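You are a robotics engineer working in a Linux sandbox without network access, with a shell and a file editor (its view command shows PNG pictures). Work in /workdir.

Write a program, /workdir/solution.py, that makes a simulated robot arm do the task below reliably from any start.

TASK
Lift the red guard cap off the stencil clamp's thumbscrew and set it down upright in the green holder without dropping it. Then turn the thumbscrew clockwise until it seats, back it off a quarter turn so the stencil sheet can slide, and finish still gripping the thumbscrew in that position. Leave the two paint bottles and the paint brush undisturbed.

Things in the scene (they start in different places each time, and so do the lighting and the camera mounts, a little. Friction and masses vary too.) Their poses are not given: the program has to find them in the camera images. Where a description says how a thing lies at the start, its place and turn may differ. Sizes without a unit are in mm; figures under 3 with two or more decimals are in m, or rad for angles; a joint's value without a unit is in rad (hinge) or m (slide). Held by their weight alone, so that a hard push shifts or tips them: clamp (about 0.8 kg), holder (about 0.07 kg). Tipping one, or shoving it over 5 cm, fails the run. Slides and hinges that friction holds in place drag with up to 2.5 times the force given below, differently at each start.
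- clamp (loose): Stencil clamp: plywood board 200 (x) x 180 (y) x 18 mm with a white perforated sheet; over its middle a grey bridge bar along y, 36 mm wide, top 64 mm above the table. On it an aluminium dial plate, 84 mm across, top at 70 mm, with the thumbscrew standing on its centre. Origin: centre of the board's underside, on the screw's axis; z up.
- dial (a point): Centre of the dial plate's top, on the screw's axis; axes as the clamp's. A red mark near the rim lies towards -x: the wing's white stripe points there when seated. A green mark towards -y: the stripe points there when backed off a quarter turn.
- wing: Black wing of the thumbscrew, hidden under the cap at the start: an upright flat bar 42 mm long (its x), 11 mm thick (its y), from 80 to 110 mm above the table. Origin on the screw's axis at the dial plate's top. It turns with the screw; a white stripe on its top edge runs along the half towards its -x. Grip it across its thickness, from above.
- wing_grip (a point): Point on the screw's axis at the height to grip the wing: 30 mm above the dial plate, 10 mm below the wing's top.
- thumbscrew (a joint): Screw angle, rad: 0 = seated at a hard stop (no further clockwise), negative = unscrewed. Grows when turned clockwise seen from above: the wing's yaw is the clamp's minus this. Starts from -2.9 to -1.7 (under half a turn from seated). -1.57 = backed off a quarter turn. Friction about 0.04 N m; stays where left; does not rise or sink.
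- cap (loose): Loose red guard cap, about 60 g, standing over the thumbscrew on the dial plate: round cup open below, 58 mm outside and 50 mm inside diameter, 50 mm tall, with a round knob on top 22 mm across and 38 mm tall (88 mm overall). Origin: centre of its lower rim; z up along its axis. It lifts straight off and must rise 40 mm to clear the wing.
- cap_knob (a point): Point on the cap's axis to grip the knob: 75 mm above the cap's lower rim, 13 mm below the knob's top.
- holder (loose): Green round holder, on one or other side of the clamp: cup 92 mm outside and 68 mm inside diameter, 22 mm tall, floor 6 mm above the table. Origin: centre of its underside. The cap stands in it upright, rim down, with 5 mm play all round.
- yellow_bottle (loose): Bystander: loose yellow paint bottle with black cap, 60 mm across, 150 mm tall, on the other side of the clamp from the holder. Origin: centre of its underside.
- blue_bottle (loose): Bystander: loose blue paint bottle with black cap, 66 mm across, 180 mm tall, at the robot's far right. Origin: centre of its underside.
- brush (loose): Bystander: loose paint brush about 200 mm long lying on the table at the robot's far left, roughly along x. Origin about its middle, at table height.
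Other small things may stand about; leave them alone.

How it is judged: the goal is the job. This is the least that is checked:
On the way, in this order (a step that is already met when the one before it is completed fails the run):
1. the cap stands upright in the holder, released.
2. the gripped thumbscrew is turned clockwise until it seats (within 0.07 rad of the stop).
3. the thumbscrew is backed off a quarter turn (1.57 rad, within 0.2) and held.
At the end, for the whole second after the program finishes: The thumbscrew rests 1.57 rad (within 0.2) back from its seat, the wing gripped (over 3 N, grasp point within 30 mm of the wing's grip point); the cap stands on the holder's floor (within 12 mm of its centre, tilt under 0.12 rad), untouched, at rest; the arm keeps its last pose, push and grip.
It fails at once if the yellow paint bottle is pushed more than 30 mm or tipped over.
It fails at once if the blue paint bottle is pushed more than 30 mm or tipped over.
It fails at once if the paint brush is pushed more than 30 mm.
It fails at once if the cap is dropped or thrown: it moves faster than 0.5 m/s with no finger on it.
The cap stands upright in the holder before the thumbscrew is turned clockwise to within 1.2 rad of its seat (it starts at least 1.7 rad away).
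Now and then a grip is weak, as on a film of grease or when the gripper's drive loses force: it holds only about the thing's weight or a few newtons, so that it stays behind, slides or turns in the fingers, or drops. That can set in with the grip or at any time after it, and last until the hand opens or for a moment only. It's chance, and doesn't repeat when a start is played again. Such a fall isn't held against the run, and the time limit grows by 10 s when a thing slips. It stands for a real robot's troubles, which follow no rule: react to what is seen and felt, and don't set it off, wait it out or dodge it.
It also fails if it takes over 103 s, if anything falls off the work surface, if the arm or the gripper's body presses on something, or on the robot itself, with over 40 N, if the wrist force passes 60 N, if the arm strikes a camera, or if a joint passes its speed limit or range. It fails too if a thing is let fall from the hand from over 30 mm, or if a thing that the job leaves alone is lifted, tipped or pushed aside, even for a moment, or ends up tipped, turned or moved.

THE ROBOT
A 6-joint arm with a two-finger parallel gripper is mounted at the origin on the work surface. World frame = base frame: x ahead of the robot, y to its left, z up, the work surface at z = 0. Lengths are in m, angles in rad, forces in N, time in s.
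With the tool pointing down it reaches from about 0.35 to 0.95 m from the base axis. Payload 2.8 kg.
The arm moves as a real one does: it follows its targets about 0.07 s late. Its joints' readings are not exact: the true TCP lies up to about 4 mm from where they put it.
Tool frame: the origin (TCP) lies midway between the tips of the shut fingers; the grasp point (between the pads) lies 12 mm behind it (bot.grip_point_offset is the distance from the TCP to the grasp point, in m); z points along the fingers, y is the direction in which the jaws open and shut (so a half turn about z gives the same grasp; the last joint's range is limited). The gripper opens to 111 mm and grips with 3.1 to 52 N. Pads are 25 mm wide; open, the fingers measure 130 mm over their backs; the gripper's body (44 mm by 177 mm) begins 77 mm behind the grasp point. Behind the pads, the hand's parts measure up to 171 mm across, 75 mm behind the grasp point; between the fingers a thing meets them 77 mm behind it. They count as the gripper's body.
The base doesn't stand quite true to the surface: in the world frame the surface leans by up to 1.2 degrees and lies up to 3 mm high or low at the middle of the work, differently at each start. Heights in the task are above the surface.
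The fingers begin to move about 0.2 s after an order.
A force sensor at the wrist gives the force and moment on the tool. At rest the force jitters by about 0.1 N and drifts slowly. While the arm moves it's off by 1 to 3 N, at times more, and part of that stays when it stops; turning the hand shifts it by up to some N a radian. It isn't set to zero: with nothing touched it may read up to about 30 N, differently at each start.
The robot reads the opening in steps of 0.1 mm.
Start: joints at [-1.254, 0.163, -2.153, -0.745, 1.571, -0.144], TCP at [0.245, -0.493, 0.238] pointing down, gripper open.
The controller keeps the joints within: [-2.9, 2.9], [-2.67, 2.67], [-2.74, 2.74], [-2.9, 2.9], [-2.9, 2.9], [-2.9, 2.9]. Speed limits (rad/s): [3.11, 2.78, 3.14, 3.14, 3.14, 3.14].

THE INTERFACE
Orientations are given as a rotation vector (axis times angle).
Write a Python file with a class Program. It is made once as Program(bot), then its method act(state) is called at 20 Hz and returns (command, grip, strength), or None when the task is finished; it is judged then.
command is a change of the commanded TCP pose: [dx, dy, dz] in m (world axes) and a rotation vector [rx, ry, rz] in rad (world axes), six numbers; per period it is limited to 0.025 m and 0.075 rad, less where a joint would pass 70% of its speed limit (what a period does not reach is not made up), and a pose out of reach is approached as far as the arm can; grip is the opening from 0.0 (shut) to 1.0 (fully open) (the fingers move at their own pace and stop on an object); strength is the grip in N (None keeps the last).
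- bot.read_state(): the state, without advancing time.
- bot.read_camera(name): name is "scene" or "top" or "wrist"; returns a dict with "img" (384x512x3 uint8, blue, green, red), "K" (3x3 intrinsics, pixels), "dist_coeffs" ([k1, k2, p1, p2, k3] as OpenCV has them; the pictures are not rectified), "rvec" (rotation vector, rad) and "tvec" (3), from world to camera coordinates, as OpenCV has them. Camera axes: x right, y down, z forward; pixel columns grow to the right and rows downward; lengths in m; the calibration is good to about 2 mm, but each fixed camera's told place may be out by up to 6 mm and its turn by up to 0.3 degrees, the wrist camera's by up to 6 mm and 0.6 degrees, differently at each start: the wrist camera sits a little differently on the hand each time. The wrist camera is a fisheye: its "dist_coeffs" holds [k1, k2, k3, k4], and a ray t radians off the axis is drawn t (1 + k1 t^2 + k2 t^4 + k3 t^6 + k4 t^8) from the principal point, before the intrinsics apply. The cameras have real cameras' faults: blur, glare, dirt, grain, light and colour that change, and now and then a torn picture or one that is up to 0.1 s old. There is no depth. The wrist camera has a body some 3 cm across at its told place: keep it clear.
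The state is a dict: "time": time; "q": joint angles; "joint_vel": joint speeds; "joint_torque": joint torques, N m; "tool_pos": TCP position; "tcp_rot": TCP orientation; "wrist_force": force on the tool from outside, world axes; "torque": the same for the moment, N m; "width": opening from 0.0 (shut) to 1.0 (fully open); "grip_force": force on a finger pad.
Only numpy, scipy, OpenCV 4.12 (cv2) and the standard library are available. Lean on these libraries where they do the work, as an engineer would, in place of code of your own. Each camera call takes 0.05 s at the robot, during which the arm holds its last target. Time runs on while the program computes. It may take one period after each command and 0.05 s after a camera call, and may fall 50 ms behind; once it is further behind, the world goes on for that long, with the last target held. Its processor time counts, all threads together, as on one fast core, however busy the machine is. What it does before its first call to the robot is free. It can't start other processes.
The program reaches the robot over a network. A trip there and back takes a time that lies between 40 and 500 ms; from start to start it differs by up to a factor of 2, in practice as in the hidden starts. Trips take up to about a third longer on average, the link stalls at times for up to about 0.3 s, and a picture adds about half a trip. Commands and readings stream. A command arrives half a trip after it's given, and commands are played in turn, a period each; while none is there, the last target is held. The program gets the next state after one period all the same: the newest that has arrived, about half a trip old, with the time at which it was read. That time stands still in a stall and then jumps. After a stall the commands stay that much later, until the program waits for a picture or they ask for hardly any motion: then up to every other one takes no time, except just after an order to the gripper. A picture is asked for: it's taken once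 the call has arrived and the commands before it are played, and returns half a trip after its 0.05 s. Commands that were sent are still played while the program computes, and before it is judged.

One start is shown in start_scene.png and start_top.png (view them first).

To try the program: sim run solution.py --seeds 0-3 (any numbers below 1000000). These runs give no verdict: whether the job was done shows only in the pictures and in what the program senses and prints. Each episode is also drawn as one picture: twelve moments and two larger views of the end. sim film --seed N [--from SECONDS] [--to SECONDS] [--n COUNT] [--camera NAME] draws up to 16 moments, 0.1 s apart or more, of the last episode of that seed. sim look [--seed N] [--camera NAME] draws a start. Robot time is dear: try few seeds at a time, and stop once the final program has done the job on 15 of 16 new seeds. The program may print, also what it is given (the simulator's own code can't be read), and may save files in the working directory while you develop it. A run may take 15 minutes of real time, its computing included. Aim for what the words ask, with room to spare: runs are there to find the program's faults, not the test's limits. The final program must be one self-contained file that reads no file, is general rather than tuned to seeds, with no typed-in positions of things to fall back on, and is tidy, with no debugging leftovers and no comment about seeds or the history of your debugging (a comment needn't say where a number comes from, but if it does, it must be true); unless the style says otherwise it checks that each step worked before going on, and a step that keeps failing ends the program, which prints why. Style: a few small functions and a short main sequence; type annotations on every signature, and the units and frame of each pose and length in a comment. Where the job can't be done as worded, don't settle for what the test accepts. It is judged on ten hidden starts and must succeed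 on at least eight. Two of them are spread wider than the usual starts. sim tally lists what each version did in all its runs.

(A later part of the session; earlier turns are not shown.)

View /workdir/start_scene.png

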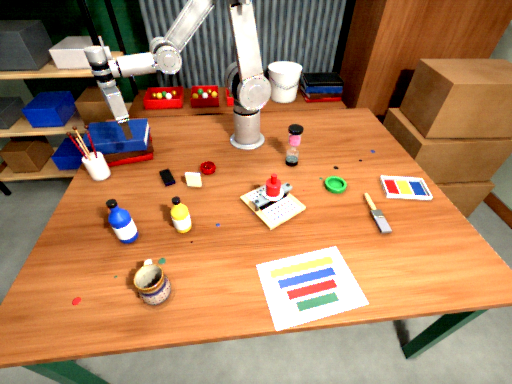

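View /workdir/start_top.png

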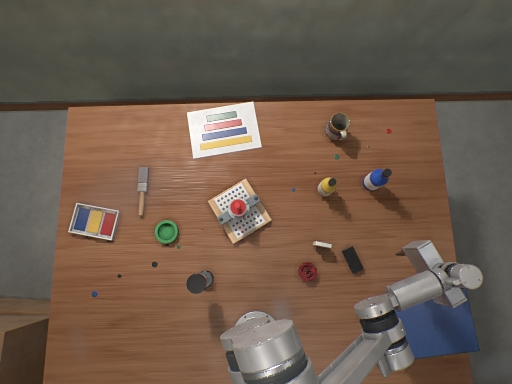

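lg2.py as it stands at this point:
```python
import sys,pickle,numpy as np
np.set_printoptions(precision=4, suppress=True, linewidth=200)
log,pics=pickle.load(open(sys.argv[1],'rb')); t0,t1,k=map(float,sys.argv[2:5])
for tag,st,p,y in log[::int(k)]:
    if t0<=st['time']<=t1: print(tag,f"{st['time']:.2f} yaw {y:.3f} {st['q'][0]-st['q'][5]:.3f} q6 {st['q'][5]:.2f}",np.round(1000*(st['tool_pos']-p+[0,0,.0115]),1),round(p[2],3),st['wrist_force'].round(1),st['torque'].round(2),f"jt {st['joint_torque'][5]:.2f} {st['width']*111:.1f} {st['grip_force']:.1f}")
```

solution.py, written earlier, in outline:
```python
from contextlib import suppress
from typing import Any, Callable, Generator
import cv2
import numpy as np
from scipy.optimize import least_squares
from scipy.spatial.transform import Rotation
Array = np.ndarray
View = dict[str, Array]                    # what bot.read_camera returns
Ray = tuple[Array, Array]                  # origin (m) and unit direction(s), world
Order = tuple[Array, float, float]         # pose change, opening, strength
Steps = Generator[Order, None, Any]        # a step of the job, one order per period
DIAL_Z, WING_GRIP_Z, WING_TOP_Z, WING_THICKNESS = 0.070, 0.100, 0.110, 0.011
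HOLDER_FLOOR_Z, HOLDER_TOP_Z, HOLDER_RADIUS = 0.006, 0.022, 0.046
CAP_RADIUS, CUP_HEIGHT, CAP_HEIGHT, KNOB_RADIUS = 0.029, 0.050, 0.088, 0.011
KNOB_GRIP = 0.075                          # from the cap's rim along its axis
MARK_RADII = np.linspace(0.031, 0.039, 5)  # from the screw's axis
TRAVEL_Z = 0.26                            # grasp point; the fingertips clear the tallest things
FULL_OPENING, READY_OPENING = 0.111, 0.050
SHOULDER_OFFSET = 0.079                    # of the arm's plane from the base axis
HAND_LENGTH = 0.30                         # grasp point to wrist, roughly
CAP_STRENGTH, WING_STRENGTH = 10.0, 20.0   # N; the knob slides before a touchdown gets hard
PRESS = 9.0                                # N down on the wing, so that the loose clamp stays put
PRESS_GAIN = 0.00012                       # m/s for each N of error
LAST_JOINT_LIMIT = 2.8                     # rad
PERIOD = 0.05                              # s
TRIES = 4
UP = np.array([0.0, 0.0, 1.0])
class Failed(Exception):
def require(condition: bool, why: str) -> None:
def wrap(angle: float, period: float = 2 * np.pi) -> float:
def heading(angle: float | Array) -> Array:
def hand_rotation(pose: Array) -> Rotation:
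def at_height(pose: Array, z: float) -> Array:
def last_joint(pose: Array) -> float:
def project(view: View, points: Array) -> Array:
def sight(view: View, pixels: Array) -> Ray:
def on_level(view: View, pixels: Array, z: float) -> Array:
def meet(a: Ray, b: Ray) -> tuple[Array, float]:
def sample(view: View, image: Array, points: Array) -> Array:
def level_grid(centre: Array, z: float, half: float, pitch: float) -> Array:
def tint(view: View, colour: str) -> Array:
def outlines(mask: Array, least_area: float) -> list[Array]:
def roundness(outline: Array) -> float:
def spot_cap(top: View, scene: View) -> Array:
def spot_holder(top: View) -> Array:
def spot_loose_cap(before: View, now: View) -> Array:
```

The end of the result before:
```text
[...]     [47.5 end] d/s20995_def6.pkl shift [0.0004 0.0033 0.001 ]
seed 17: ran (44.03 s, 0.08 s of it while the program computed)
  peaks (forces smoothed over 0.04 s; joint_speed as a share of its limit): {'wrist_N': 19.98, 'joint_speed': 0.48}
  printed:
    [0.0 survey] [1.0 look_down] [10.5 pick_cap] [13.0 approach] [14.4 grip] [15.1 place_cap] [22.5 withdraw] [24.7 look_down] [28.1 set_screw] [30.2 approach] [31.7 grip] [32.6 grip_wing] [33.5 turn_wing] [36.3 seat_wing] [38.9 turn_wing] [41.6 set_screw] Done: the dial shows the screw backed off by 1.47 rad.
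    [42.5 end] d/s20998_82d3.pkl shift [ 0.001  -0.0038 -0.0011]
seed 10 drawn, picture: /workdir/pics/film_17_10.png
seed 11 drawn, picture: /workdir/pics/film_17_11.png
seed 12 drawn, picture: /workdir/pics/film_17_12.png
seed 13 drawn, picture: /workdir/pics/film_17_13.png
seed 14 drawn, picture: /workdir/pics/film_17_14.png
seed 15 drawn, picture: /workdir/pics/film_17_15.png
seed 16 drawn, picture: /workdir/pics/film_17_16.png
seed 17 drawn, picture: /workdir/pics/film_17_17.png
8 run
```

```bash
cd /workdir; echo 10; python3 lg2.py d/s20943_6902.pkl 35.9 40 3; echo 12; python3 lg2.py d/s20943_80a0.pkl 40 45.6 4;python3 lg2.py d/s20943_80a0.pkl 58.5 61 3; echo 13; python3 lg2.py d/s20943_07ae.pkl 37 40.4 3; python3 lg2.py d/s20943_07ae.pkl 63.5 66.5 3; echo 14; python3 lg2.py d/s20950_b5b3.pkl 41 45 3; echo 15; python3 lg2.py d/s20985_2f76.pkl 15.4 17.4 1
cat > t6.py <<'E'
import pickle
from solution import *
np.set_printoptions(precision=3, suppress=True)
log,pics=pickle.load(open('d/s20943_709d.pkl','rb')); top,scene=pics[0][2],pics[1][2]
cv2.imwrite('m.png',np.vstack([np.hstack([top['img'],scene['img']]),np.hstack([cv2.cvtColor(np.clip(tint(v,'red')*500,0,255).astype(np.uint8),8) for v in (top,scene)])]))
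for a in outlines(tint(top,'red')>.18,10): print(a.mean(0),cv2.contourArea(a),roundness(a))
ims=[]
for f in ('s20950_b5b3','s20995_def6','s20998_82d3','s20943_6902'):
    log,pics=pickle.load(open(f'd/{f}.pkl','rb')); ims.append(pics[-1][2]['img'])
cv2.imwrite('m2.png',np.hstack(ims))
E
python3 t6.py
```

View /workdir/m.png

View /workdir/m2.png

```text
10
approach 36.05 yaw 1.870 1.870 q6 -1.99 [-0.1 -0.3  0.6] 0.1 [ 6.6 17.4 10.9] [-0.5  -0.23  0.67] jt -0.53 50.0 0.0
grip 36.20 yaw 1.870 1.870 q6 -1.99 [ 0.  -0.3  0.2] 0.1 [ 6.5 17.7 11.2] [-0.51 -0.24  0.67] jt -0.43 50.0 0.0
grip 36.34 yaw 1.870 1.870 q6 -1.99 [ 0.  -0.3  0.2] 0.1 [ 6.5 17.5 11.2] [-0.51 -0.24  0.66] jt -0.22 50.0 0.0
grip 36.48 yaw 1.870 1.870 q6 -1.99 [ 0.  -0.3  0.2] 0.1 [ 6.5 17.5 11.2] [-0.52 -0.23  0.68] jt -0.21 50.0 0.0
grip 36.63 yaw 1.870 1.870 q6 -1.99 [ 0.  -0.3  0.2] 0.1 [ 6.5 17.5 11.3] [-0.51 -0.24  0.67] jt -0.08 40.5 0.0
grip 36.80 yaw 1.870 1.870 q6 -1.99 [ 0.  -0.3  0.2] 0.1 [ 6.5 17.5 11.2] [-0.51 -0.25  0.67] jt 0.04 20.4 0.0
grip_wing 36.94 yaw 1.870 1.870 q6 -1.99 [-0.  -0.3  1.2] 0.099 [ 5.7 16.6 15.4] [-0.83  0.04  0.66] jt 0.20 11.0 20.0
turn_wing 37.08 yaw 1.858 1.870 q6 -1.99 [ 0.  -0.3  1.3] 0.099 [ 5.5 16.6 15.2] [-0.82  0.09  0.66] jt 0.20 11.0 20.0
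turn_wing 37.26 yaw 1.822 1.870 q6 -1.99 [ 0.1 -0.3  1.4] 0.099 [ 5.1 17.2  8.5] [-0.72  0.19  0.66] jt 0.51 11.0 20.0
turn_wing 37.40 yaw 1.763 1.865 q6 -1.98 [ 0.2 -0.3  1.8] 0.099 [ 6.6 17.2  5.2] [-0.7   0.    0.74] jt 0.92 11.0 20.0
turn_wing 37.52 yaw 1.682 1.845 q6 -1.96 [ 0.5 -0.4  2.3] 0.098 [ 6.9 17.3  5.1] [-0.68 -0.04  0.73] jt 0.92 11.0 20.0
turn_wing 37.70 yaw 1.582 1.796 q6 -1.91 [ 0.7 -0.4  2.2] 0.098 [ 4.7 17.7 12.2] [-0.66  0.46  0.74] jt 1.02 11.0 20.0
turn_wing 37.86 yaw 1.463 1.723 q6 -1.84 [ 1.  -0.4  2.3] 0.098 [ 3.7 17.3 14.2] [-0.69  0.63  0.73] jt 0.99 11.0 20.0
turn_wing 37.97 yaw 1.329 1.663 q6 -1.78 [ 1.1 -0.4  2.3] 0.098 [ 2.8 17.7 14.7] [-0.7   0.74  0.72] jt 0.81 11.0 20.1
turn_wing 38.16 yaw 1.183 1.535 q6 -1.65 [ 1.3 -0.5  2.4] 0.098 [ 2.2 15.6 17.7] [-0.75  0.87  0.68] jt 0.96 11.0 20.1
turn_wing 38.30 yaw 1.027 1.418 q6 -1.53 [ 1.4 -0.5  2.4] 0.098 [ 2.5 17.5 16.1] [-0.75  0.97  0.64] jt 1.11 11.0 20.1
turn_wing 38.44 yaw 0.866 1.287 q6 -1.40 [ 1.5 -0.5  2.5] 0.098 [ 1.7 16.6 18.1] [-0.74  1.05  0.6 ] jt 0.94 11.0 20.1
turn_wing 38.58 yaw 0.702 1.147 q6 -1.26 [ 1.4 -0.5  2.5] 0.098 [ 4.5 17.6 18.1] [-0.7   0.71  0.52] jt 1.08 11.0 20.1
turn_wing 38.75 yaw 0.540 0.972 q6 -1.09 [ 1.4 -0.4  2.5] 0.098 [ 1.3 20.1 19.6] [-0.25  1.18  0.43] jt 1.03 11.0 20.1
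turn_wing 38.89 yaw 0.382 0.819 q6 -0.93 [ 1.4 -0.4  2.5] 0.098 [ 3.1 20.  18.4] [-0.11  0.85  0.34] jt 1.06 11.0 20.1
turn_wing 39.05 yaw 0.232 0.646 q6 -0.76 [ 1.5 -0.4  2.5] 0.098 [ 1.5 20.  18.5] [-0.13  1.11  0.21] jt 1.09 11.0 20.0
turn_wing 39.21 yaw 0.094 0.476 q6 -0.59 [ 1.5 -0.4  2.5] 0.098 [ 2.7 19.2 17.8] [-0.04  0.93  0.12] jt 0.94 11.0 20.0
turn_wing 39.33 yaw 0.051 0.355 q6 -0.47 [ 1.5 -0.4  2.6] 0.098 [ 2.2 20.4 16.8] [0.12 0.9  0.02] jt 0.99 11.0 20.0
turn_wing 39.51 yaw 0.051 0.175 q6 -0.29 [ 1.6 -0.4  2.6] 0.097 [ 2.6 19.8 18.2] [ 0.18  0.88 -0.09] jt 0.97 11.0 20.0
turn_wing 39.62 yaw 0.051 0.074 q6 -0.19 [ 1.6 -0.4  2.6] 0.097 [ 2.7 20.1 16.9] [ 0.16  0.8  -0.18] jt -0.27 10.9 20.0
withdraw 39.77 yaw 0.051 0.051 q6 -0.17 [ 1.6 -0.4  2.6] 0.097 [ 1.7 20.3 18.5] [ 0.2   1.04 -0.18] jt 0.78 10.9 20.0
withdraw 39.93 yaw 0.051 0.050 q6 -0.17 [ 1.7 -0.4  2.6] 0.097 [ 0.6 20.5 19.3] [ 0.22  1.2  -0.18] jt 0.75 10.9 20.0
12
grip 40.15 yaw 2.430 2.430 q6 -2.66 [-0.  -0.3  0.1] 0.1 [ 5.9 14.8 -3. ] [-0.6   0.16 -0.37] jt -0.74 16.4 0.0
grip_wing 40.36 yaw 2.430 2.430 q6 -2.66 [-0.  -0.3  1.2] 0.099 [ 5.  13.4 -1.6] [-0.93  0.29 -0.34] jt -0.68 10.9 20.0
grip_wing 40.52 yaw 2.430 2.430 q6 -2.66 [-0.  -0.3  1.4] 0.099 [ 5.1 13.5 -1.7] [-0.94  0.31 -0.33] jt -0.74 10.9 20.0
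grip_wing 40.77 yaw 2.430 2.430 q6 -2.66 [ 0.2 -0.3  1.9] 0.098 [  5.7  14.9 -11.2] [-0.61  0.19 -0.38] jt -0.77 10.9 20.0
grip_wing 40.94 yaw 2.430 2.430 q6 -2.66 [ 0.2 -0.3  2.5] 0.098 [  5.5  15.5 -11.3] [-0.61  0.19 -0.41] jt -0.81 10.9 20.0
turn_wing 41.15 yaw 2.429 2.430 q6 -2.66 [ 0.2 -0.3  2.4] 0.098 [ 1.  16.1  1.3] [-0.44  1.21 -0.39] jt -0.73 10.9 20.0
turn_wing 41.34 yaw 2.403 2.430 q6 -2.66 [ 0.6 -0.4  2.4] 0.098 [ 0.1 16.6  6.7] [-0.31  1.56 -0.39] jt -0.86 10.9 20.0
turn_wing 41.50 yaw 2.343 2.430 q6 -2.66 [ 0.9 -0.5  2.3] 0.098 [-1.2 16.7 10.5] [-0.22  1.86 -0.38] jt -0.81 10.9 20.0
turn_wing 41.71 yaw 2.250 2.430 q6 -2.66 [ 1.1 -0.5  2.1] 0.098 [-2.6 17.  13.6] [-0.18  2.07 -0.38] jt 0.91 10.9 20.0
turn_wing 41.97 yaw 2.127 2.385 q6 -2.62 [ 1.1 -0.5  1.9] 0.098 [-1.9 16.6 12.9] [-0.16  2.05 -0.31] jt 0.90 10.9 20.0
turn_wing 42.17 yaw 1.978 2.311 q6 -2.54 [ 1.1 -0.5  1.8] 0.098 [-2.6 17.1 12.7] [-0.15  2.04 -0.34] jt 0.98 10.9 20.0
turn_wing 42.36 yaw 1.804 2.210 q6 -2.44 [ 1.1 -0.5  1.6] 0.098 [-2.4 16.5 14.7] [-0.13  1.97 -0.37] jt 1.03 10.9 20.0
turn_wing 42.56 yaw 1.612 2.077 q6 -2.31 [ 1.1 -0.5  1.4] 0.099 [-2.2 17.1 13.5] [-0.11  1.87 -0.42] jt 1.00 10.9 20.0
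turn_wing 42.77 yaw 1.406 1.903 q6 -2.14 [ 1.1 -0.5  1.2] 0.099 [-2.6 15.8 12.4] [-0.1   1.73 -0.46] jt 1.04 10.9 20.0
turn_wing 42.90 yaw 1.191 1.791 q6 -2.02 [ 1.1 -0.5  1.1] 0.099 [-0.9 14.6 12. ] [-0.08  1.65 -0.45] jt 1.09 10.9 20.0
turn_wing 43.17 yaw 0.972 1.530 q6 -1.76 [ 1.1 -0.5  0.9] 0.099 [-2.2 14.3 11.9] [-0.16  1.45 -0.47] jt 1.04 10.9 20.0
turn_wing 43.38 yaw 0.756 1.326 q6 -1.56 [ 1.1 -0.5  0.8] 0.099 [-1.9 14.8 11.3] [-0.23  1.36 -0.45] jt 1.22 10.9 20.0
turn_wing 43.54 yaw 0.547 1.148 q6 -1.38 [ 1.1 -0.5  0.7] 0.099 [-2.7 13.9  9.8] [-0.32  1.33 -0.42] jt 1.08 10.9 20.0
turn_wing 43.77 yaw 0.351 0.893 q6 -1.13 [ 1.1 -0.5  0.6] 0.099 [-2.9 15.5 10.2] [-0.41  1.38 -0.35] jt 1.02 10.9 20.0
turn_wing 43.97 yaw 0.172 0.688 q6 -0.92 [ 1.1 -0.5  0.5] 0.1 [-1.  13.8  8.8] [-0.57  1.04 -0.27] jt 1.02 10.9 20.0
turn_wing 44.14 yaw 0.016 0.508 q6 -0.74 [ 1.1 -0.5  0.4] 0.1 [-0.5 14.1  8.6] [-0.6  1.1 -0.2] jt 0.94 11.0 20.0
turn_wing 44.35 yaw -0.114 0.307 q6 -0.54 [ 1.1 -0.5  0.4] 0.1 [-1.  14.   6.5] [-0.61  1.04 -0.07] jt 1.04 11.0 20.0
turn_wing 44.53 yaw -0.214 0.148 q6 -0.38 [ 1.1 -0.5  0.3] 0.1 [-0.6 14.7  7.7] [-0.59  1.    0.01] jt 1.02 11.0 20.0
turn_wing 44.76 yaw -0.282 -0.021 q6 -0.21 [ 1.1 -0.5  0.3] 0.1 [-0.4 15.3  6.7] [-0.53  0.97  0.1 ] jt 0.89 10.9 20.0
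turn_wing 44.98 yaw -0.317 -0.151 q6 -0.08 [ 1.1 -0.5  0.3] 0.1 [-0.6 15.2  6. ] [-0.52  0.95  0.17] jt 0.85 10.9 20.0
turn_wing 45.16 yaw -0.321 -0.233 q6 0.00 [ 1.1 -0.5  0.3] 0.1 [-0.5 15.4  6.3] [-0.47  0.94  0.22] jt 0.87 10.9 20.0
turn_wing 45.36 yaw -0.321 -0.292 q6 0.06 [ 1.1 -0.5  0.3] 0.1 [-0.8 15.2  5.6] [-0.45  0.88  0.24] jt 0.66 10.9 20.0
turn_wing 45.54 yaw -0.321 -0.315 q6 0.08 [ 1.1 -0.5  0.3] 0.1 [-0.4 15.9  5.5] [-0.44  0.98  0.27] jt 0.73 10.9 20.0
seat_wing 58.58 yaw -0.400 -0.371 q6 0.14 [ 1.2 -0.5  0.8] 0.099 [-3.2 15.7 12.8] [-0.27  1.97  0.29] jt 0.88 10.9 20.0
seat_wing 58.73 yaw -0.408 -0.379 q6 0.15 [ 1.2 -0.5  0.6] 0.099 [-3.1 16.2 12.4] [-0.26  1.98  0.29] jt 0.74 10.9 20.0
seat_wing 58.89 yaw -0.415 -0.387 q6 0.15 [ 1.2 -0.5  0.5] 0.1 [-3.  16.3 12.4] [-0.24  1.97  0.31] jt 0.83 10.9 20.0
seat_wing 59.04 yaw -0.423 -0.394 q6 0.16 [ 1.2 -0.5  0.4] 0.1 [-2.9 16.3 12.7] [-0.21  1.95  0.31] jt 0.78 10.9 20.0
seat_wing 59.17 yaw -0.425 -0.400 q6 0.17 [ 1.2 -0.5  0.3] 0.1 [-2.2 16.1 12.4] [-0.23  1.84  0.4 ] jt 1.02 10.9 20.0
seat_wing 59.27 yaw -0.425 -0.405 q6 0.17 [ 1.2 -0.5  0.1] 0.1 [-1.6 15.9 11.4] [-0.28  1.63  0.51] jt 1.05 11.0 20.0
seat_wing 59.38 yaw -0.425 -0.410 q6 0.18 [ 1.2 -0.5  0.1] 0.1 [-0.7 15.8 10.6] [-0.3   1.47  0.62] jt 1.05 11.0 20.1
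turn_wing 59.63 yaw -0.423 -0.421 q6 0.19 [ 1.3 -0.5  0. ] 0.1 [ 3.8 14.1  6.8] [-0.64  0.52  0.68] jt 1.19 11.0 20.2
turn_wing 59.78 yaw -0.396 -0.421 q6 0.19 [ 1.3 -0.5  0. ] 0.1 [ 4.1 13.5  6.9] [-0.72  0.46  0.61] jt 1.20 11.0 20.1
turn_wing 59.92 yaw -0.337 -0.421 q6 0.19 [ 1.3 -0.5 -0. ] 0.1 [ 4.  13.4  6.8] [-0.73  0.46  0.61] jt 1.05 11.0 20.1
turn_wing 60.08 yaw -0.248 -0.421 q6 0.19 [ 1.3 -0.5 -0. ] 0.1 [ 4.  13.4  6.9] [-0.72  0.47  0.62] jt -0.20 11.0 20.1
turn_wing 60.23 yaw -0.135 -0.398 q6 0.16 [ 1.2 -0.5 -0.1] 0.1 [ 2.6 14.   9.2] [-0.68  0.87  0.13] jt -0.97 10.9 20.0
turn_wing 60.38 yaw 0.000 -0.340 q6 0.11 [ 1.2 -0.5 -0.2] 0.1 [ 1.5 13.9  9.2] [-0.88  0.94  0.1 ] jt -1.07 10.9 20.0
turn_wing 60.53 yaw 0.049 -0.247 q6 0.01 [ 1.2 -0.6 -0.2] 0.1 [ 2.  12.5  8.8] [-0.9   0.99  0.03] jt -1.05 10.9 20.0
turn_wing 60.62 yaw 0.049 -0.180 q6 -0.05 [ 1.2 -0.6 -0.3] 0.1 [ 3.  11.4  8.5] [-1.12  1.03 -0.01] jt -1.03 10.9 20.0
turn_wing 60.73 yaw 0.049 -0.091 q6 -0.14 [ 1.2 -0.7 -0.3] 0.1 [ 2.7 12.7  7.6] [-1.17  0.96 -0.04] jt -1.11 10.9 20.0
turn_wing 60.98 yaw 0.049 0.046 q6 -0.28 [ 1.2 -0.8 -0.4] 0.1 [ 3.5 11.3  7.9] [-1.37  0.81 -0.12] jt -0.72 10.9 20.0
13
grip 37.10 yaw 1.730 1.730 q6 -1.73 [-0.2 -0.4 -0.3] 0.1 [ 1.3 23.2  7.1] [-0.19 -0.03  0.15] jt -0.45 50.0 0.0
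grip 37.24 yaw 1.730 1.730 q6 -1.73 [-0.2 -0.4 -0.3] 0.1 [ 1.4 23.2  7. ] [-0.19 -0.04  0.15] jt -0.37 50.0 0.0
grip 37.40 yaw 1.730 1.730 q6 -1.73 [-0.2 -0.5 -0.3] 0.1 [ 1.3 23.2  7. ] [-0.19 -0.04  0.14] jt -0.43 50.0 0.0
grip 37.55 yaw 1.730 1.730 q6 -1.73 [-0.2 -0.4 -0.3] 0.1 [ 1.3 23.1  7.1] [-0.17 -0.04  0.15] jt -0.35 45.9 0.0
grip 37.68 yaw 1.730 1.730 q6 -1.73 [-0.2 -0.4 -0.3] 0.1 [ 1.3 23.2  7. ] [-0.18 -0.03  0.15] jt -0.37 30.6 0.0
grip 37.84 yaw 1.730 1.730 q6 -1.73 [-0.1 -0.4 -0.2] 0.1 [ 8.1 24.6  5.5] [ 0.06 -1.23  0.1 ] jt -0.25 11.3 3.0
turn_wing 38.00 yaw 1.728 1.730 q6 -1.73 [-0.2 -0.5  0.7] 0.099 [ 2.2 23.2  9.5] [-0.27 -0.    0.15] jt -0.25 10.9 20.0
turn_wing 38.16 yaw 1.706 1.730 q6 -1.73 [-0.2 -0.5  0.8] 0.099 [ 2.1 23.1  9.4] [-0.26  0.    0.15] jt -0.15 10.9 20.0
turn_wing 38.31 yaw 1.656 1.730 q6 -1.73 [-0.2 -0.5  1. ] 0.099 [ 0.1 23.1  5.7] [-0.3   0.43  0.14] jt -0.15 10.9 20.0
turn_wing 38.44 yaw 1.581 1.725 q6 -1.73 [-0.1 -0.5  1.2] 0.099 [ 1.1 22.9  4.2] [-0.27  0.29  0.24] jt 0.76 10.9 20.0
turn_wing 38.58 yaw 1.482 1.696 q6 -1.70 [ 0.2 -0.5  1.7] 0.098 [ 1.6 22.9  0.7] [-0.35  0.18  0.19] jt 0.92 10.9 20.0
turn_wing 38.75 yaw 1.364 1.632 q6 -1.63 [ 0.4 -0.5  2.2] 0.098 [ 1.5 22.8  1.8] [-0.37  0.18  0.15] jt 0.98 10.9 20.0
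turn_wing 38.88 yaw 1.227 1.559 q6 -1.56 [ 0.5 -0.5  2.6] 0.098 [ 1.8 22.2  1.2] [-0.34  0.2   0.09] jt 1.02 10.9 20.0
turn_wing 39.02 yaw 1.078 1.462 q6 -1.46 [ 0.7 -0.5  3. ] 0.098 [ 2.  22.5  0.9] [-0.32  0.22  0.03] jt 0.99 10.9 20.0
turn_wing 39.19 yaw 0.920 1.325 q6 -1.33 [ 0.6 -0.5  3.3] 0.097 [ 0.9 22.6  1.1] [-0.32  0.3  -0.07] jt 1.11 10.9 20.0
turn_wing 39.33 yaw 0.757 1.202 q6 -1.20 [ 0.5 -0.5  3.5] 0.097 [ 1.4 22.   0.6] [-0.28  0.37 -0.16] jt 1.10 10.9 20.0
turn_wing 39.37 yaw 0.594 1.161 q6 -1.16 [ 0.5 -0.5  3.9] 0.097 [ 0.6 23.3 -0.2] [-0.28  0.36 -0.17] jt 1.03 10.9 20.0
turn_wing 39.63 yaw 0.487 0.889 q6 -0.89 [ 0.8 -0.5  4.5] 0.096 [-0.2 22.1  0. ] [-0.18  0.41 -0.47] jt -0.61 10.9 20.0
turn_wing 39.77 yaw 0.487 0.805 q6 -0.81 [ 0.8 -0.5  4.8] 0.096 [-0.7 23.   0.7] [-0.15  0.42 -0.36] jt 1.16 10.9 20.0
turn_wing 39.96 yaw 0.487 0.601 q6 -0.60 [ 1.1 -0.5  5.2] 0.096 [-1.  21.4  1.9] [-0.11  0.37 -0.5 ] jt 1.01 10.9 20.0
turn_wing 40.09 yaw 0.487 0.497 q6 -0.50 [ 1.1 -0.5  5. ] 0.096 [-0.3 21.5  2.7] [-0.24  0.53 -0.5 ] jt 0.50 10.9 20.0
turn_wing 40.25 yaw 0.487 0.487 q6 -0.49 [ 1.2 -0.4  4.1] 0.096 [-3.8 22.6 15.5] [ 0.04  1.18 -0.58] jt 0.71 11.0 20.0
withdraw 40.38 yaw 0.487 0.487 q6 -0.49 [ 1.7 -0.4  4. ] 0.096 [-6.  22.2 22.2] [ 0.08  1.6  -0.56] jt 0.68 11.0 20.0
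seat_wing 63.58 yaw -1.488 -1.466 q6 1.46 [ 0.9 -0.5  1.8] 0.098 [-6.3 25.  17.2] [0.11 1.17 0.07] jt 0.82 11.0 20.1
seat_wing 63.73 yaw -1.496 -1.474 q6 1.47 [ 0.9 -0.5  1.8] 0.098 [-6.4 24.8 17.5] [0.11 1.19 0.07] jt 0.80 11.0 20.1
seat_wing 63.82 yaw -1.503 -1.478 q6 1.47 [ 0.9 -0.5  1.7] 0.098 [-6.4 25.1 17.5] [0.12 1.22 0.07] jt 0.88 11.0 20.1
seat_wing 64.02 yaw -1.511 -1.488 q6 1.48 [ 0.9 -0.5  1.7] 0.098 [-7.1 25.  17.6] [0.12 1.27 0.09] jt 0.84 11.0 20.1
seat_wing 64.16 yaw -1.518 -1.495 q6 1.49 [ 0.9 -0.5  1.7] 0.098 [-6.9 24.9 18.2] [0.13 1.3  0.1 ] jt 0.85 11.0 20.1
seat_wing 64.30 yaw -1.526 -1.502 q6 1.50 [ 0.9 -0.5  1.6] 0.099 [-7.  25.4 18.2] [0.11 1.32 0.1 ] jt 0.88 11.0 20.1
seat_wing 64.37 yaw -1.526 -1.506 q6 1.50 [ 0.9 -0.5  1.6] 0.099 [-7.4 25.4 18.2] [0.09 1.33 0.1 ] jt 0.82 11.0 20.1
seat_wing 64.59 yaw -1.526 -1.516 q6 1.51 [ 0.9 -0.5  1.6] 0.099 [-4.9 25.2 16.3] [0.1  0.83 0.26] jt 0.97 11.0 20.1
seat_wing 64.78 yaw -1.526 -1.518 q6 1.51 [ 0.9 -0.5  1.6] 0.099 [-4.4 25.1 16. ] [0.11 0.72 0.32] jt 1.06 11.0 20.1
turn_wing 64.89 yaw -1.519 -1.522 q6 1.52 [ 0.9 -0.5  1.6] 0.099 [-2.3 25.2 14.6] [0.15 0.31 0.33] jt 0.95 11.0 20.1
turn_wing 65.08 yaw -1.480 -1.523 q6 1.52 [ 0.9 -0.5  1.6] 0.099 [-2.3 25.2 14.6] [0.16 0.31 0.32] jt 0.99 11.0 20.1
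turn_wing 65.22 yaw -1.411 -1.523 q6 1.52 [ 0.9 -0.5  1.6] 0.099 [-2.4 25.3 14.7] [0.15 0.31 0.32] jt 0.78 11.0 20.1
turn_wing 65.36 yaw -1.314 -1.515 q6 1.51 [ 0.9 -0.5  1.6] 0.099 [-2.4 25.4 15. ] [0.2  0.39 0.06] jt -0.76 11.0 20.1
turn_wing 65.47 yaw -1.192 -1.489 q6 1.48 [ 0.9 -0.5  1.7] 0.098 [-2.2 26.  14.4] [ 0.25  0.24 -0.08] jt -0.98 11.0 20.1
turn_wing 65.67 yaw -1.052 -1.396 q6 1.39 [ 1.  -0.5  1.7] 0.098 [ 1.1 24.4 13.4] [ 0.32 -0.18 -0.14] jt -1.02 11.0 20.0
turn_wing 65.81 yaw -0.898 -1.301 q6 1.30 [ 1.  -0.4  1.8] 0.098 [ 0.5 25.9 13. ] [ 0.35 -0.28 -0.22] jt -1.11 11.0 20.0
turn_wing 65.97 yaw -0.792 -1.170 q6 1.17 [ 1.  -0.4  1.8] 0.098 [ 1.4 26.  12.4] [ 0.42 -0.29 -0.3 ] jt -1.04 10.9 20.0
turn_wing 66.12 yaw -0.792 -1.027 q6 1.02 [ 1.  -0.4  1.9] 0.098 [ 0.4 25.2 12. ] [ 0.5  -0.25 -0.4 ] jt -1.00 10.9 20.0
turn_wing 66.28 yaw -0.792 -0.863 q6 0.86 [ 1.  -0.4  2. ] 0.098 [-0.3 25.8  8.4] [ 0.6   0.02 -0.49] jt -1.11 10.9 20.0
turn_wing 66.42 yaw -0.792 -0.796 q6 0.79 [ 1.  -0.4  2.1] 0.098 [-0.9 26.3  9.2] [ 0.63  0.04 -0.53] jt -0.60 10.9 20.0
14
seat_wing 41.07 yaw -2.690 -2.667 q6 2.26 [ 1.1 -0.7  2.7] 0.097 [8.9 3.3 3. ] [-0.62 -0.65  0.26] jt 0.73 10.9 20.0
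seat_wing 41.20 yaw -2.698 -2.674 q6 2.27 [ 1.1 -0.7  2.7] 0.097 [9.3 3.1 2.8] [-0.64 -0.65  0.25] jt 0.75 10.9 20.0
seat_wing 41.38 yaw -2.705 -2.683 q6 2.28 [ 1.1 -0.7  2.8] 0.097 [8.7 3.4 2.8] [-0.57 -0.6   0.25] jt 0.86 10.9 20.0
seat_wing 41.50 yaw -2.713 -2.689 q6 2.29 [ 1.1 -0.7  2.8] 0.097 [8.9 3.6 2.8] [-0.6  -0.6   0.25] jt 0.79 10.9 20.0
seat_wing 41.67 yaw -2.720 -2.697 q6 2.29 [ 1.1 -0.7  2.9] 0.097 [9.  2.8 2.8] [-0.64 -0.59  0.26] jt 0.81 10.9 20.0
seat_wing 41.80 yaw -2.728 -2.704 q6 2.30 [ 1.1 -0.7  2.9] 0.097 [8.9 2.8 3.1] [-0.67 -0.63  0.26] jt 0.81 10.9 20.0
seat_wing 41.95 yaw -2.735 -2.711 q6 2.31 [ 1.1 -0.7  3. ] 0.097 [8.5 2.9 3.3] [-0.59 -0.53  0.26] jt 0.83 10.9 20.0
seat_wing 42.05 yaw -2.743 -2.716 q6 2.31 [ 1.1 -0.7  3. ] 0.097 [8.6 3.1 3.4] [-0.61 -0.56  0.25] jt 0.87 10.9 20.0
seat_wing 42.26 yaw -2.750 -2.726 q6 2.32 [ 1.1 -0.7  3. ] 0.097 [7.7 3.6 4.2] [-0.49 -0.42  0.35] jt 1.02 10.9 20.0
seat_wing 42.42 yaw -2.753 -2.734 q6 2.33 [ 1.1 -0.7  3. ] 0.097 [6.8 5.3 5.3] [-0.16 -0.07  0.51] jt 1.00 11.0 20.0
seat_wing 42.57 yaw -2.753 -2.741 q6 2.34 [ 1.1 -0.7  3.1] 0.097 [7.1 5.7 5.4] [-0.03 -0.19  0.46] jt 1.03 10.9 20.0
seat_wing 42.73 yaw -2.753 -2.749 q6 2.35 [ 1.1 -0.7  2.8] 0.097 [ 3.8  6.9 18.2] [0.23 0.48 0.62] jt 1.13 11.0 20.1
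turn_wing 42.88 yaw -2.751 -2.750 q6 2.35 [ 1.1 -0.7  2.5] 0.097 [ 4.   7.  18.2] [0.23 0.49 0.63] jt 1.17 11.0 20.1
turn_wing 42.99 yaw -2.722 -2.750 q6 2.35 [ 1.1 -0.7  2.3] 0.098 [ 3.8  7.1 18.2] [0.24 0.49 0.63] jt 1.13 11.0 20.1
turn_wing 43.17 yaw -2.661 -2.750 q6 2.35 [ 1.1 -0.7  2.1] 0.098 [ 3.9  7.  18.2] [0.22 0.49 0.63] jt 1.17 11.0 20.1
turn_wing 43.31 yaw -2.569 -2.749 q6 2.35 [ 1.1 -0.7  1.9] 0.098 [ 3.5  7.1 18.2] [0.24 0.48 0.61] jt -0.70 11.0 20.1
turn_wing 43.48 yaw -2.450 -2.712 q6 2.31 [ 1.1 -0.7  1.7] 0.098 [ 4.6  6.9 18. ] [0.17 0.32 0.09] jt -0.93 10.9 20.0
turn_wing 43.62 yaw -2.311 -2.648 q6 2.24 [ 1.1 -0.7  1.4] 0.099 [ 3.7  8.2 19.3] [0.4  0.56 0.09] jt -1.03 10.9 20.0
turn_wing 43.73 yaw -2.156 -2.575 q6 2.17 [ 1.1 -0.6  1.2] 0.099 [ 1.2  9.1 19.4] [0.65 0.84 0.09] jt -0.95 10.9 20.0
turn_wing 43.91 yaw -1.994 -2.436 q6 2.03 [ 1.1 -0.6  0.9] 0.099 [-0.6 11.1 22. ] [1.12 1.5  0.08] jt -1.07 10.9 20.0
turn_wing 44.08 yaw -1.830 -2.278 q6 1.88 [ 1.1 -0.6  0.6] 0.099 [-2.  12.4 22.9] [1.26 1.63 0.06] jt -1.03 10.9 20.0
turn_wing 44.21 yaw -1.672 -2.140 q6 1.74 [ 1.1 -0.6  0.3] 0.1 [-2.2 11.5 23. ] [1.27 1.74 0.05] jt -1.04 10.9 20.0
turn_wing 44.35 yaw -1.526 -1.986 q6 1.58 [ 1.1 -0.6 -0. ] 0.1 [-1.  11.7 23.4] [1.09 1.62 0.04] jt -1.05 10.9 20.0
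turn_wing 44.50 yaw -1.482 -1.822 q6 1.42 [ 1.1 -0.6 -0.3] 0.1 [-1.7 10.8 23.1] [0.91 1.62 0.02] jt -1.04 10.9 20.0
turn_wing 44.66 yaw -1.482 -1.657 q6 1.25 [ 1.  -0.6 -0.7] 0.101 [-2.3  8.2 23.2] [ 0.84  1.91 -0.  ] jt -1.00 10.9 20.0
turn_wing 44.68 yaw -1.482 -1.632 q6 1.23 [ 1.  -0.6 -1. ] 0.101 [-3.3  8.7 23.2] [ 0.86  2.06 -0.02] jt -1.10 10.9 20.0
turn_wing 44.94 yaw -1.482 -1.486 q6 1.08 [ 1.  -0.7 -0.9] 0.101 [2.4 7.  6.8] [ 0.23  0.97 -0.03] jt -0.78 10.9 20.0
15
grip 15.42 yaw 0.000 -0.000 q6 0.03 [ 0.  -0.5  0.2] 0.145 [-4.3 -2.6  5.3] [ 0.15 -0.24  0.01] jt 0.38 50.0 0.0
grip 15.47 yaw 0.000 -0.000 q6 0.03 [ 0.  -0.5  0.1] 0.145 [-4.3 -2.6  5.3] [ 0.15 -0.24  0.01] jt 0.39 48.6 0.0
grip 15.49 yaw 0.000 -0.000 q6 0.03 [ 0.  -0.5  0.2] 0.145 [-4.4 -2.6  5.3] [ 0.17 -0.24  0.  ] jt 0.33 46.6 0.0
grip 15.54 yaw 0.000 -0.000 q6 0.03 [ 0.  -0.5  0.2] 0.145 [-4.2 -2.6  5.3] [ 0.16 -0.24  0.01] jt 0.42 41.5 0.0
grip 15.62 yaw 0.000 -0.000 q6 0.03 [ 0.  -0.5  0.2] 0.145 [-4.3 -2.6  5.3] [ 0.15 -0.24  0.01] jt 0.33 31.6 0.0
grip 15.67 yaw 0.000 -0.000 q6 0.03 [ 0.  -0.5  0.2] 0.145 [-4.3 -2.6  5.3] [ 0.15 -0.25  0.01] jt 0.33 26.6 0.0
place_cap 15.71 yaw 0.000 -0.000 q6 0.03 [ 0.  -0.5 -0.1] 0.145 [-4.3 -2.4  6.5] [ 0.19 -0.21  0.01] jt 0.34 21.8 10.4
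place_cap 15.75 yaw 0.000 -0.000 q6 0.03 [ 0.  -0.5 -1. ] 0.146 [-4.2 -2.7  6.2] [ 0.17 -0.23 -0.  ] jt 0.40 21.8 10.0
place_cap 15.82 yaw 0.000 -0.000 q6 0.03 [ 0.  -0.5 -2.5] 0.148 [-4.3 -2.7  6.3] [ 0.18 -0.22  0.02] jt 0.36 21.8 10.0
place_cap 15.87 yaw 0.000 -0.000 q6 0.03 [ 0.  -0.5 -4.5] 0.15 [-4.5 -2.8  6.4] [ 0.16 -0.23  0.  ] jt 0.25 21.8 10.0
place_cap 15.91 yaw 0.000 -0.000 q6 0.03 [ 0.  -0.5 -7.1] 0.152 [-4.3 -1.7  6.2] [ 0.34 -0.23  0.  ] jt 0.23 21.8 10.0
place_cap 15.97 yaw 0.000 -0.000 q6 0.03 [  0.   -0.5 -10.1] 0.155 [-4.3 -2.6  5.4] [ 0.19 -0.23  0.01] jt 0.25 22.0 1.8
place_cap 16.02 yaw 0.000 -0.000 q6 0.03 [  0.   -0.5 -13.5] 0.159 [-4.4 -2.6  5.3] [ 0.18 -0.25 -0.01] jt 0.32 22.0 1.6
place_cap 16.02 yaw 0.000 -0.000 q6 0.03 [  0.   -0.5 -17.3] 0.162 [-4.4 -2.6  5.3] [ 0.18 -0.25 -0.01] jt 0.32 22.0 1.6
place_cap 16.07 yaw 0.000 -0.000 q6 0.03 [  0.   -0.5 -21.4] 0.167 [-4.4 -2.5  4.9] [ 0.18 -0.24  0.  ] jt 0.26 22.0 1.5
place_cap 16.18 yaw 0.000 -0.000 q6 0.03 [ -0.3  -0.5 -23.9] 0.171 [-4.  -2.5  4.6] [ 0.19 -0.26  0.  ] jt 0.24 22.0 1.5
place_cap 16.20 yaw 0.000 -0.000 q6 0.03 [ -1.   -0.5 -27.8] 0.175 [-4.1 -2.2  4.1] [ 0.16 -0.23  0.01] jt 0.18 22.0 1.5
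place_cap 16.25 yaw 0.000 -0.000 q6 0.03 [ -2.3  -0.5 -30.6] 0.18 [-3.7 -1.8  4.1] [ 0.15 -0.23 -0.  ] jt 0.28 22.0 1.5
place_cap 16.32 yaw 0.000 -0.000 q6 0.03 [ -3.4  -0.6 -30.7] 0.185 [-3.7 -1.4  4. ] [ 0.15 -0.21  0.  ] jt 0.21 21.9 1.5
place_cap 16.37 yaw 0.000 -0.000 q6 0.03 [ -2.9  -0.6 -31.5] 0.189 [-4.2 -1.5  3.9] [ 0.12 -0.24  0.01] jt 0.22 21.9 1.5
place_cap 16.43 yaw 0.000 -0.000 q6 0.03 [ -1.9  -0.5 -30.1] 0.193 [-4.  -2.2  4.6] [ 0.15 -0.25  0.01] jt 0.21 21.8 1.5
place_cap 16.48 yaw 0.000 -0.000 q6 0.03 [ -1.3  -0.5 -29.3] 0.198 [-3.  -1.7  5. ] [ 0.25 -0.24  0.02] jt 0.15 21.0 0.3
withdraw 16.52 yaw 0.000 -0.000 q6 0.03 [ -1.1  -0.5 -24.7] 0.198 [-4.9 -1.7  4.9] [ 0.16 -0.24  0.01] jt 0.20 9.2 0.0
withdraw 16.57 yaw 0.000 -0.000 q6 0.03 [ -1.   -0.5 -20.2] 0.198 [-4.3 -2.4  4.9] [ 0.15 -0.24  0.  ] jt 0.16 3.2 0.0
withdraw 16.62 yaw 0.000 -0.000 q6 0.03 [ -1.1  -0.5 -16. ] 0.198 [-4.1 -2.5  5.1] [ 0.15 -0.24  0.01] jt 0.19 1.1 0.0
withdraw 16.65 yaw 0.000 -0.000 q6 0.03 [ -1.2  -0.5 -13.9] 0.198 [-4.1 -2.1  5.6] [ 0.15 -0.22  0.01] jt 0.16 0.7 0.0
withdraw 16.70 yaw 0.000 -0.000 q6 0.03 [-1.2 -0.5 -9.5] 0.198 [-4.1 -2.7  5.6] [ 0.16 -0.24  0.  ] jt 0.31 0.4 0.0
withdraw 16.74 yaw 0.000 -0.000 q6 0.03 [-1.2 -0.5 -5.7] 0.198 [-4.3 -1.7  5.1] [ 0.15 -0.22  0.01] jt 0.16 0.4 0.0
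withdraw 16.79 yaw 0.000 -0.000 q6 0.03 [-1.  -0.5 -1.3] 0.198 [-4.2 -2.3  4.9] [ 0.15 -0.21  0.01] jt 0.25 0.4 0.0
withdraw 16.88 yaw 0.000 -0.000 q6 0.03 [ 0.3 -0.5  3.7] 0.198 [-3.9 -2.6  6.3] [ 0.15 -0.23  0.01] jt 0.19 0.4 0.0
withdraw 16.91 yaw 0.000 -0.000 q6 0.03 [ 0.4 -0.5  3.8] 0.198 [-3.9 -2.7  4.7] [ 0.15 -0.24 -0.  ] jt 0.27 0.4 0.0
withdraw 16.98 yaw 0.000 -0.000 q6 0.03 [ 0.1 -0.5  3.6] 0.198 [-4.2 -2.9  5.5] [ 0.16 -0.23  0.01] jt 0.26 1.3 0.0
withdraw 17.02 yaw 0.000 -0.000 q6 0.03 [ 0.1 -0.5  3.5] 0.198 [-4.2 -2.5  5.5] [ 0.15 -0.23 -0.  ] jt 0.16 5.4 0.0
withdraw 17.07 yaw 0.000 -0.000 q6 0.03 [-0.  -0.5  3.1] 0.198 [-4.  -2.5  5.3] [ 0.15 -0.22  0.01] jt 0.08 10.9 0.0
withdraw 17.12 yaw 0.000 -0.000 q6 0.03 [-0.1 -0.5  2.6] 0.198 [-4.4 -2.3  4.7] [ 0.15 -0.21  0.01] jt 0.08 16.8 0.0
withdraw 17.18 yaw 0.000 -0.000 q6 0.03 [ 0.2 -0.5  2.2] 0.198 [-4.2 -2.3  4.9] [ 0.14 -0.23  0.01] jt 0.08 22.9 0.0
withdraw 17.22 yaw 0.000 -0.000 q6 0.03 [ 0.4 -0.5  1.9] 0.198 [-4.3 -2.3  5. ] [ 0.15 -0.23  0.01] jt 0.04 28.0 0.0
withdraw 17.27 yaw 0.000 -0.000 q6 0.03 [ 0.4 -0.5  1.5] 0.198 [-4.5 -2.3  4.8] [ 0.15 -0.23  0.01] jt 0.05 34.1 0.0
withdraw 17.31 yaw 0.000 -0.000 q6 0.03 [ 0.3 -0.5  0.4] 0.198 [-4.5 -2.5  4.6] [ 0.14 -0.23  0.01] jt 0.14 39.2 0.0
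withdraw 17.38 yaw 0.000 -0.000 q6 0.03 [ 0.3 -0.5 -2.2] 0.201 [-4.5 -2.7  5.1] [ 0.15 -0.23  0.01] jt 0.14 46.6 0.0
[117.44 219.48] 140.0 0.434756112853346
```

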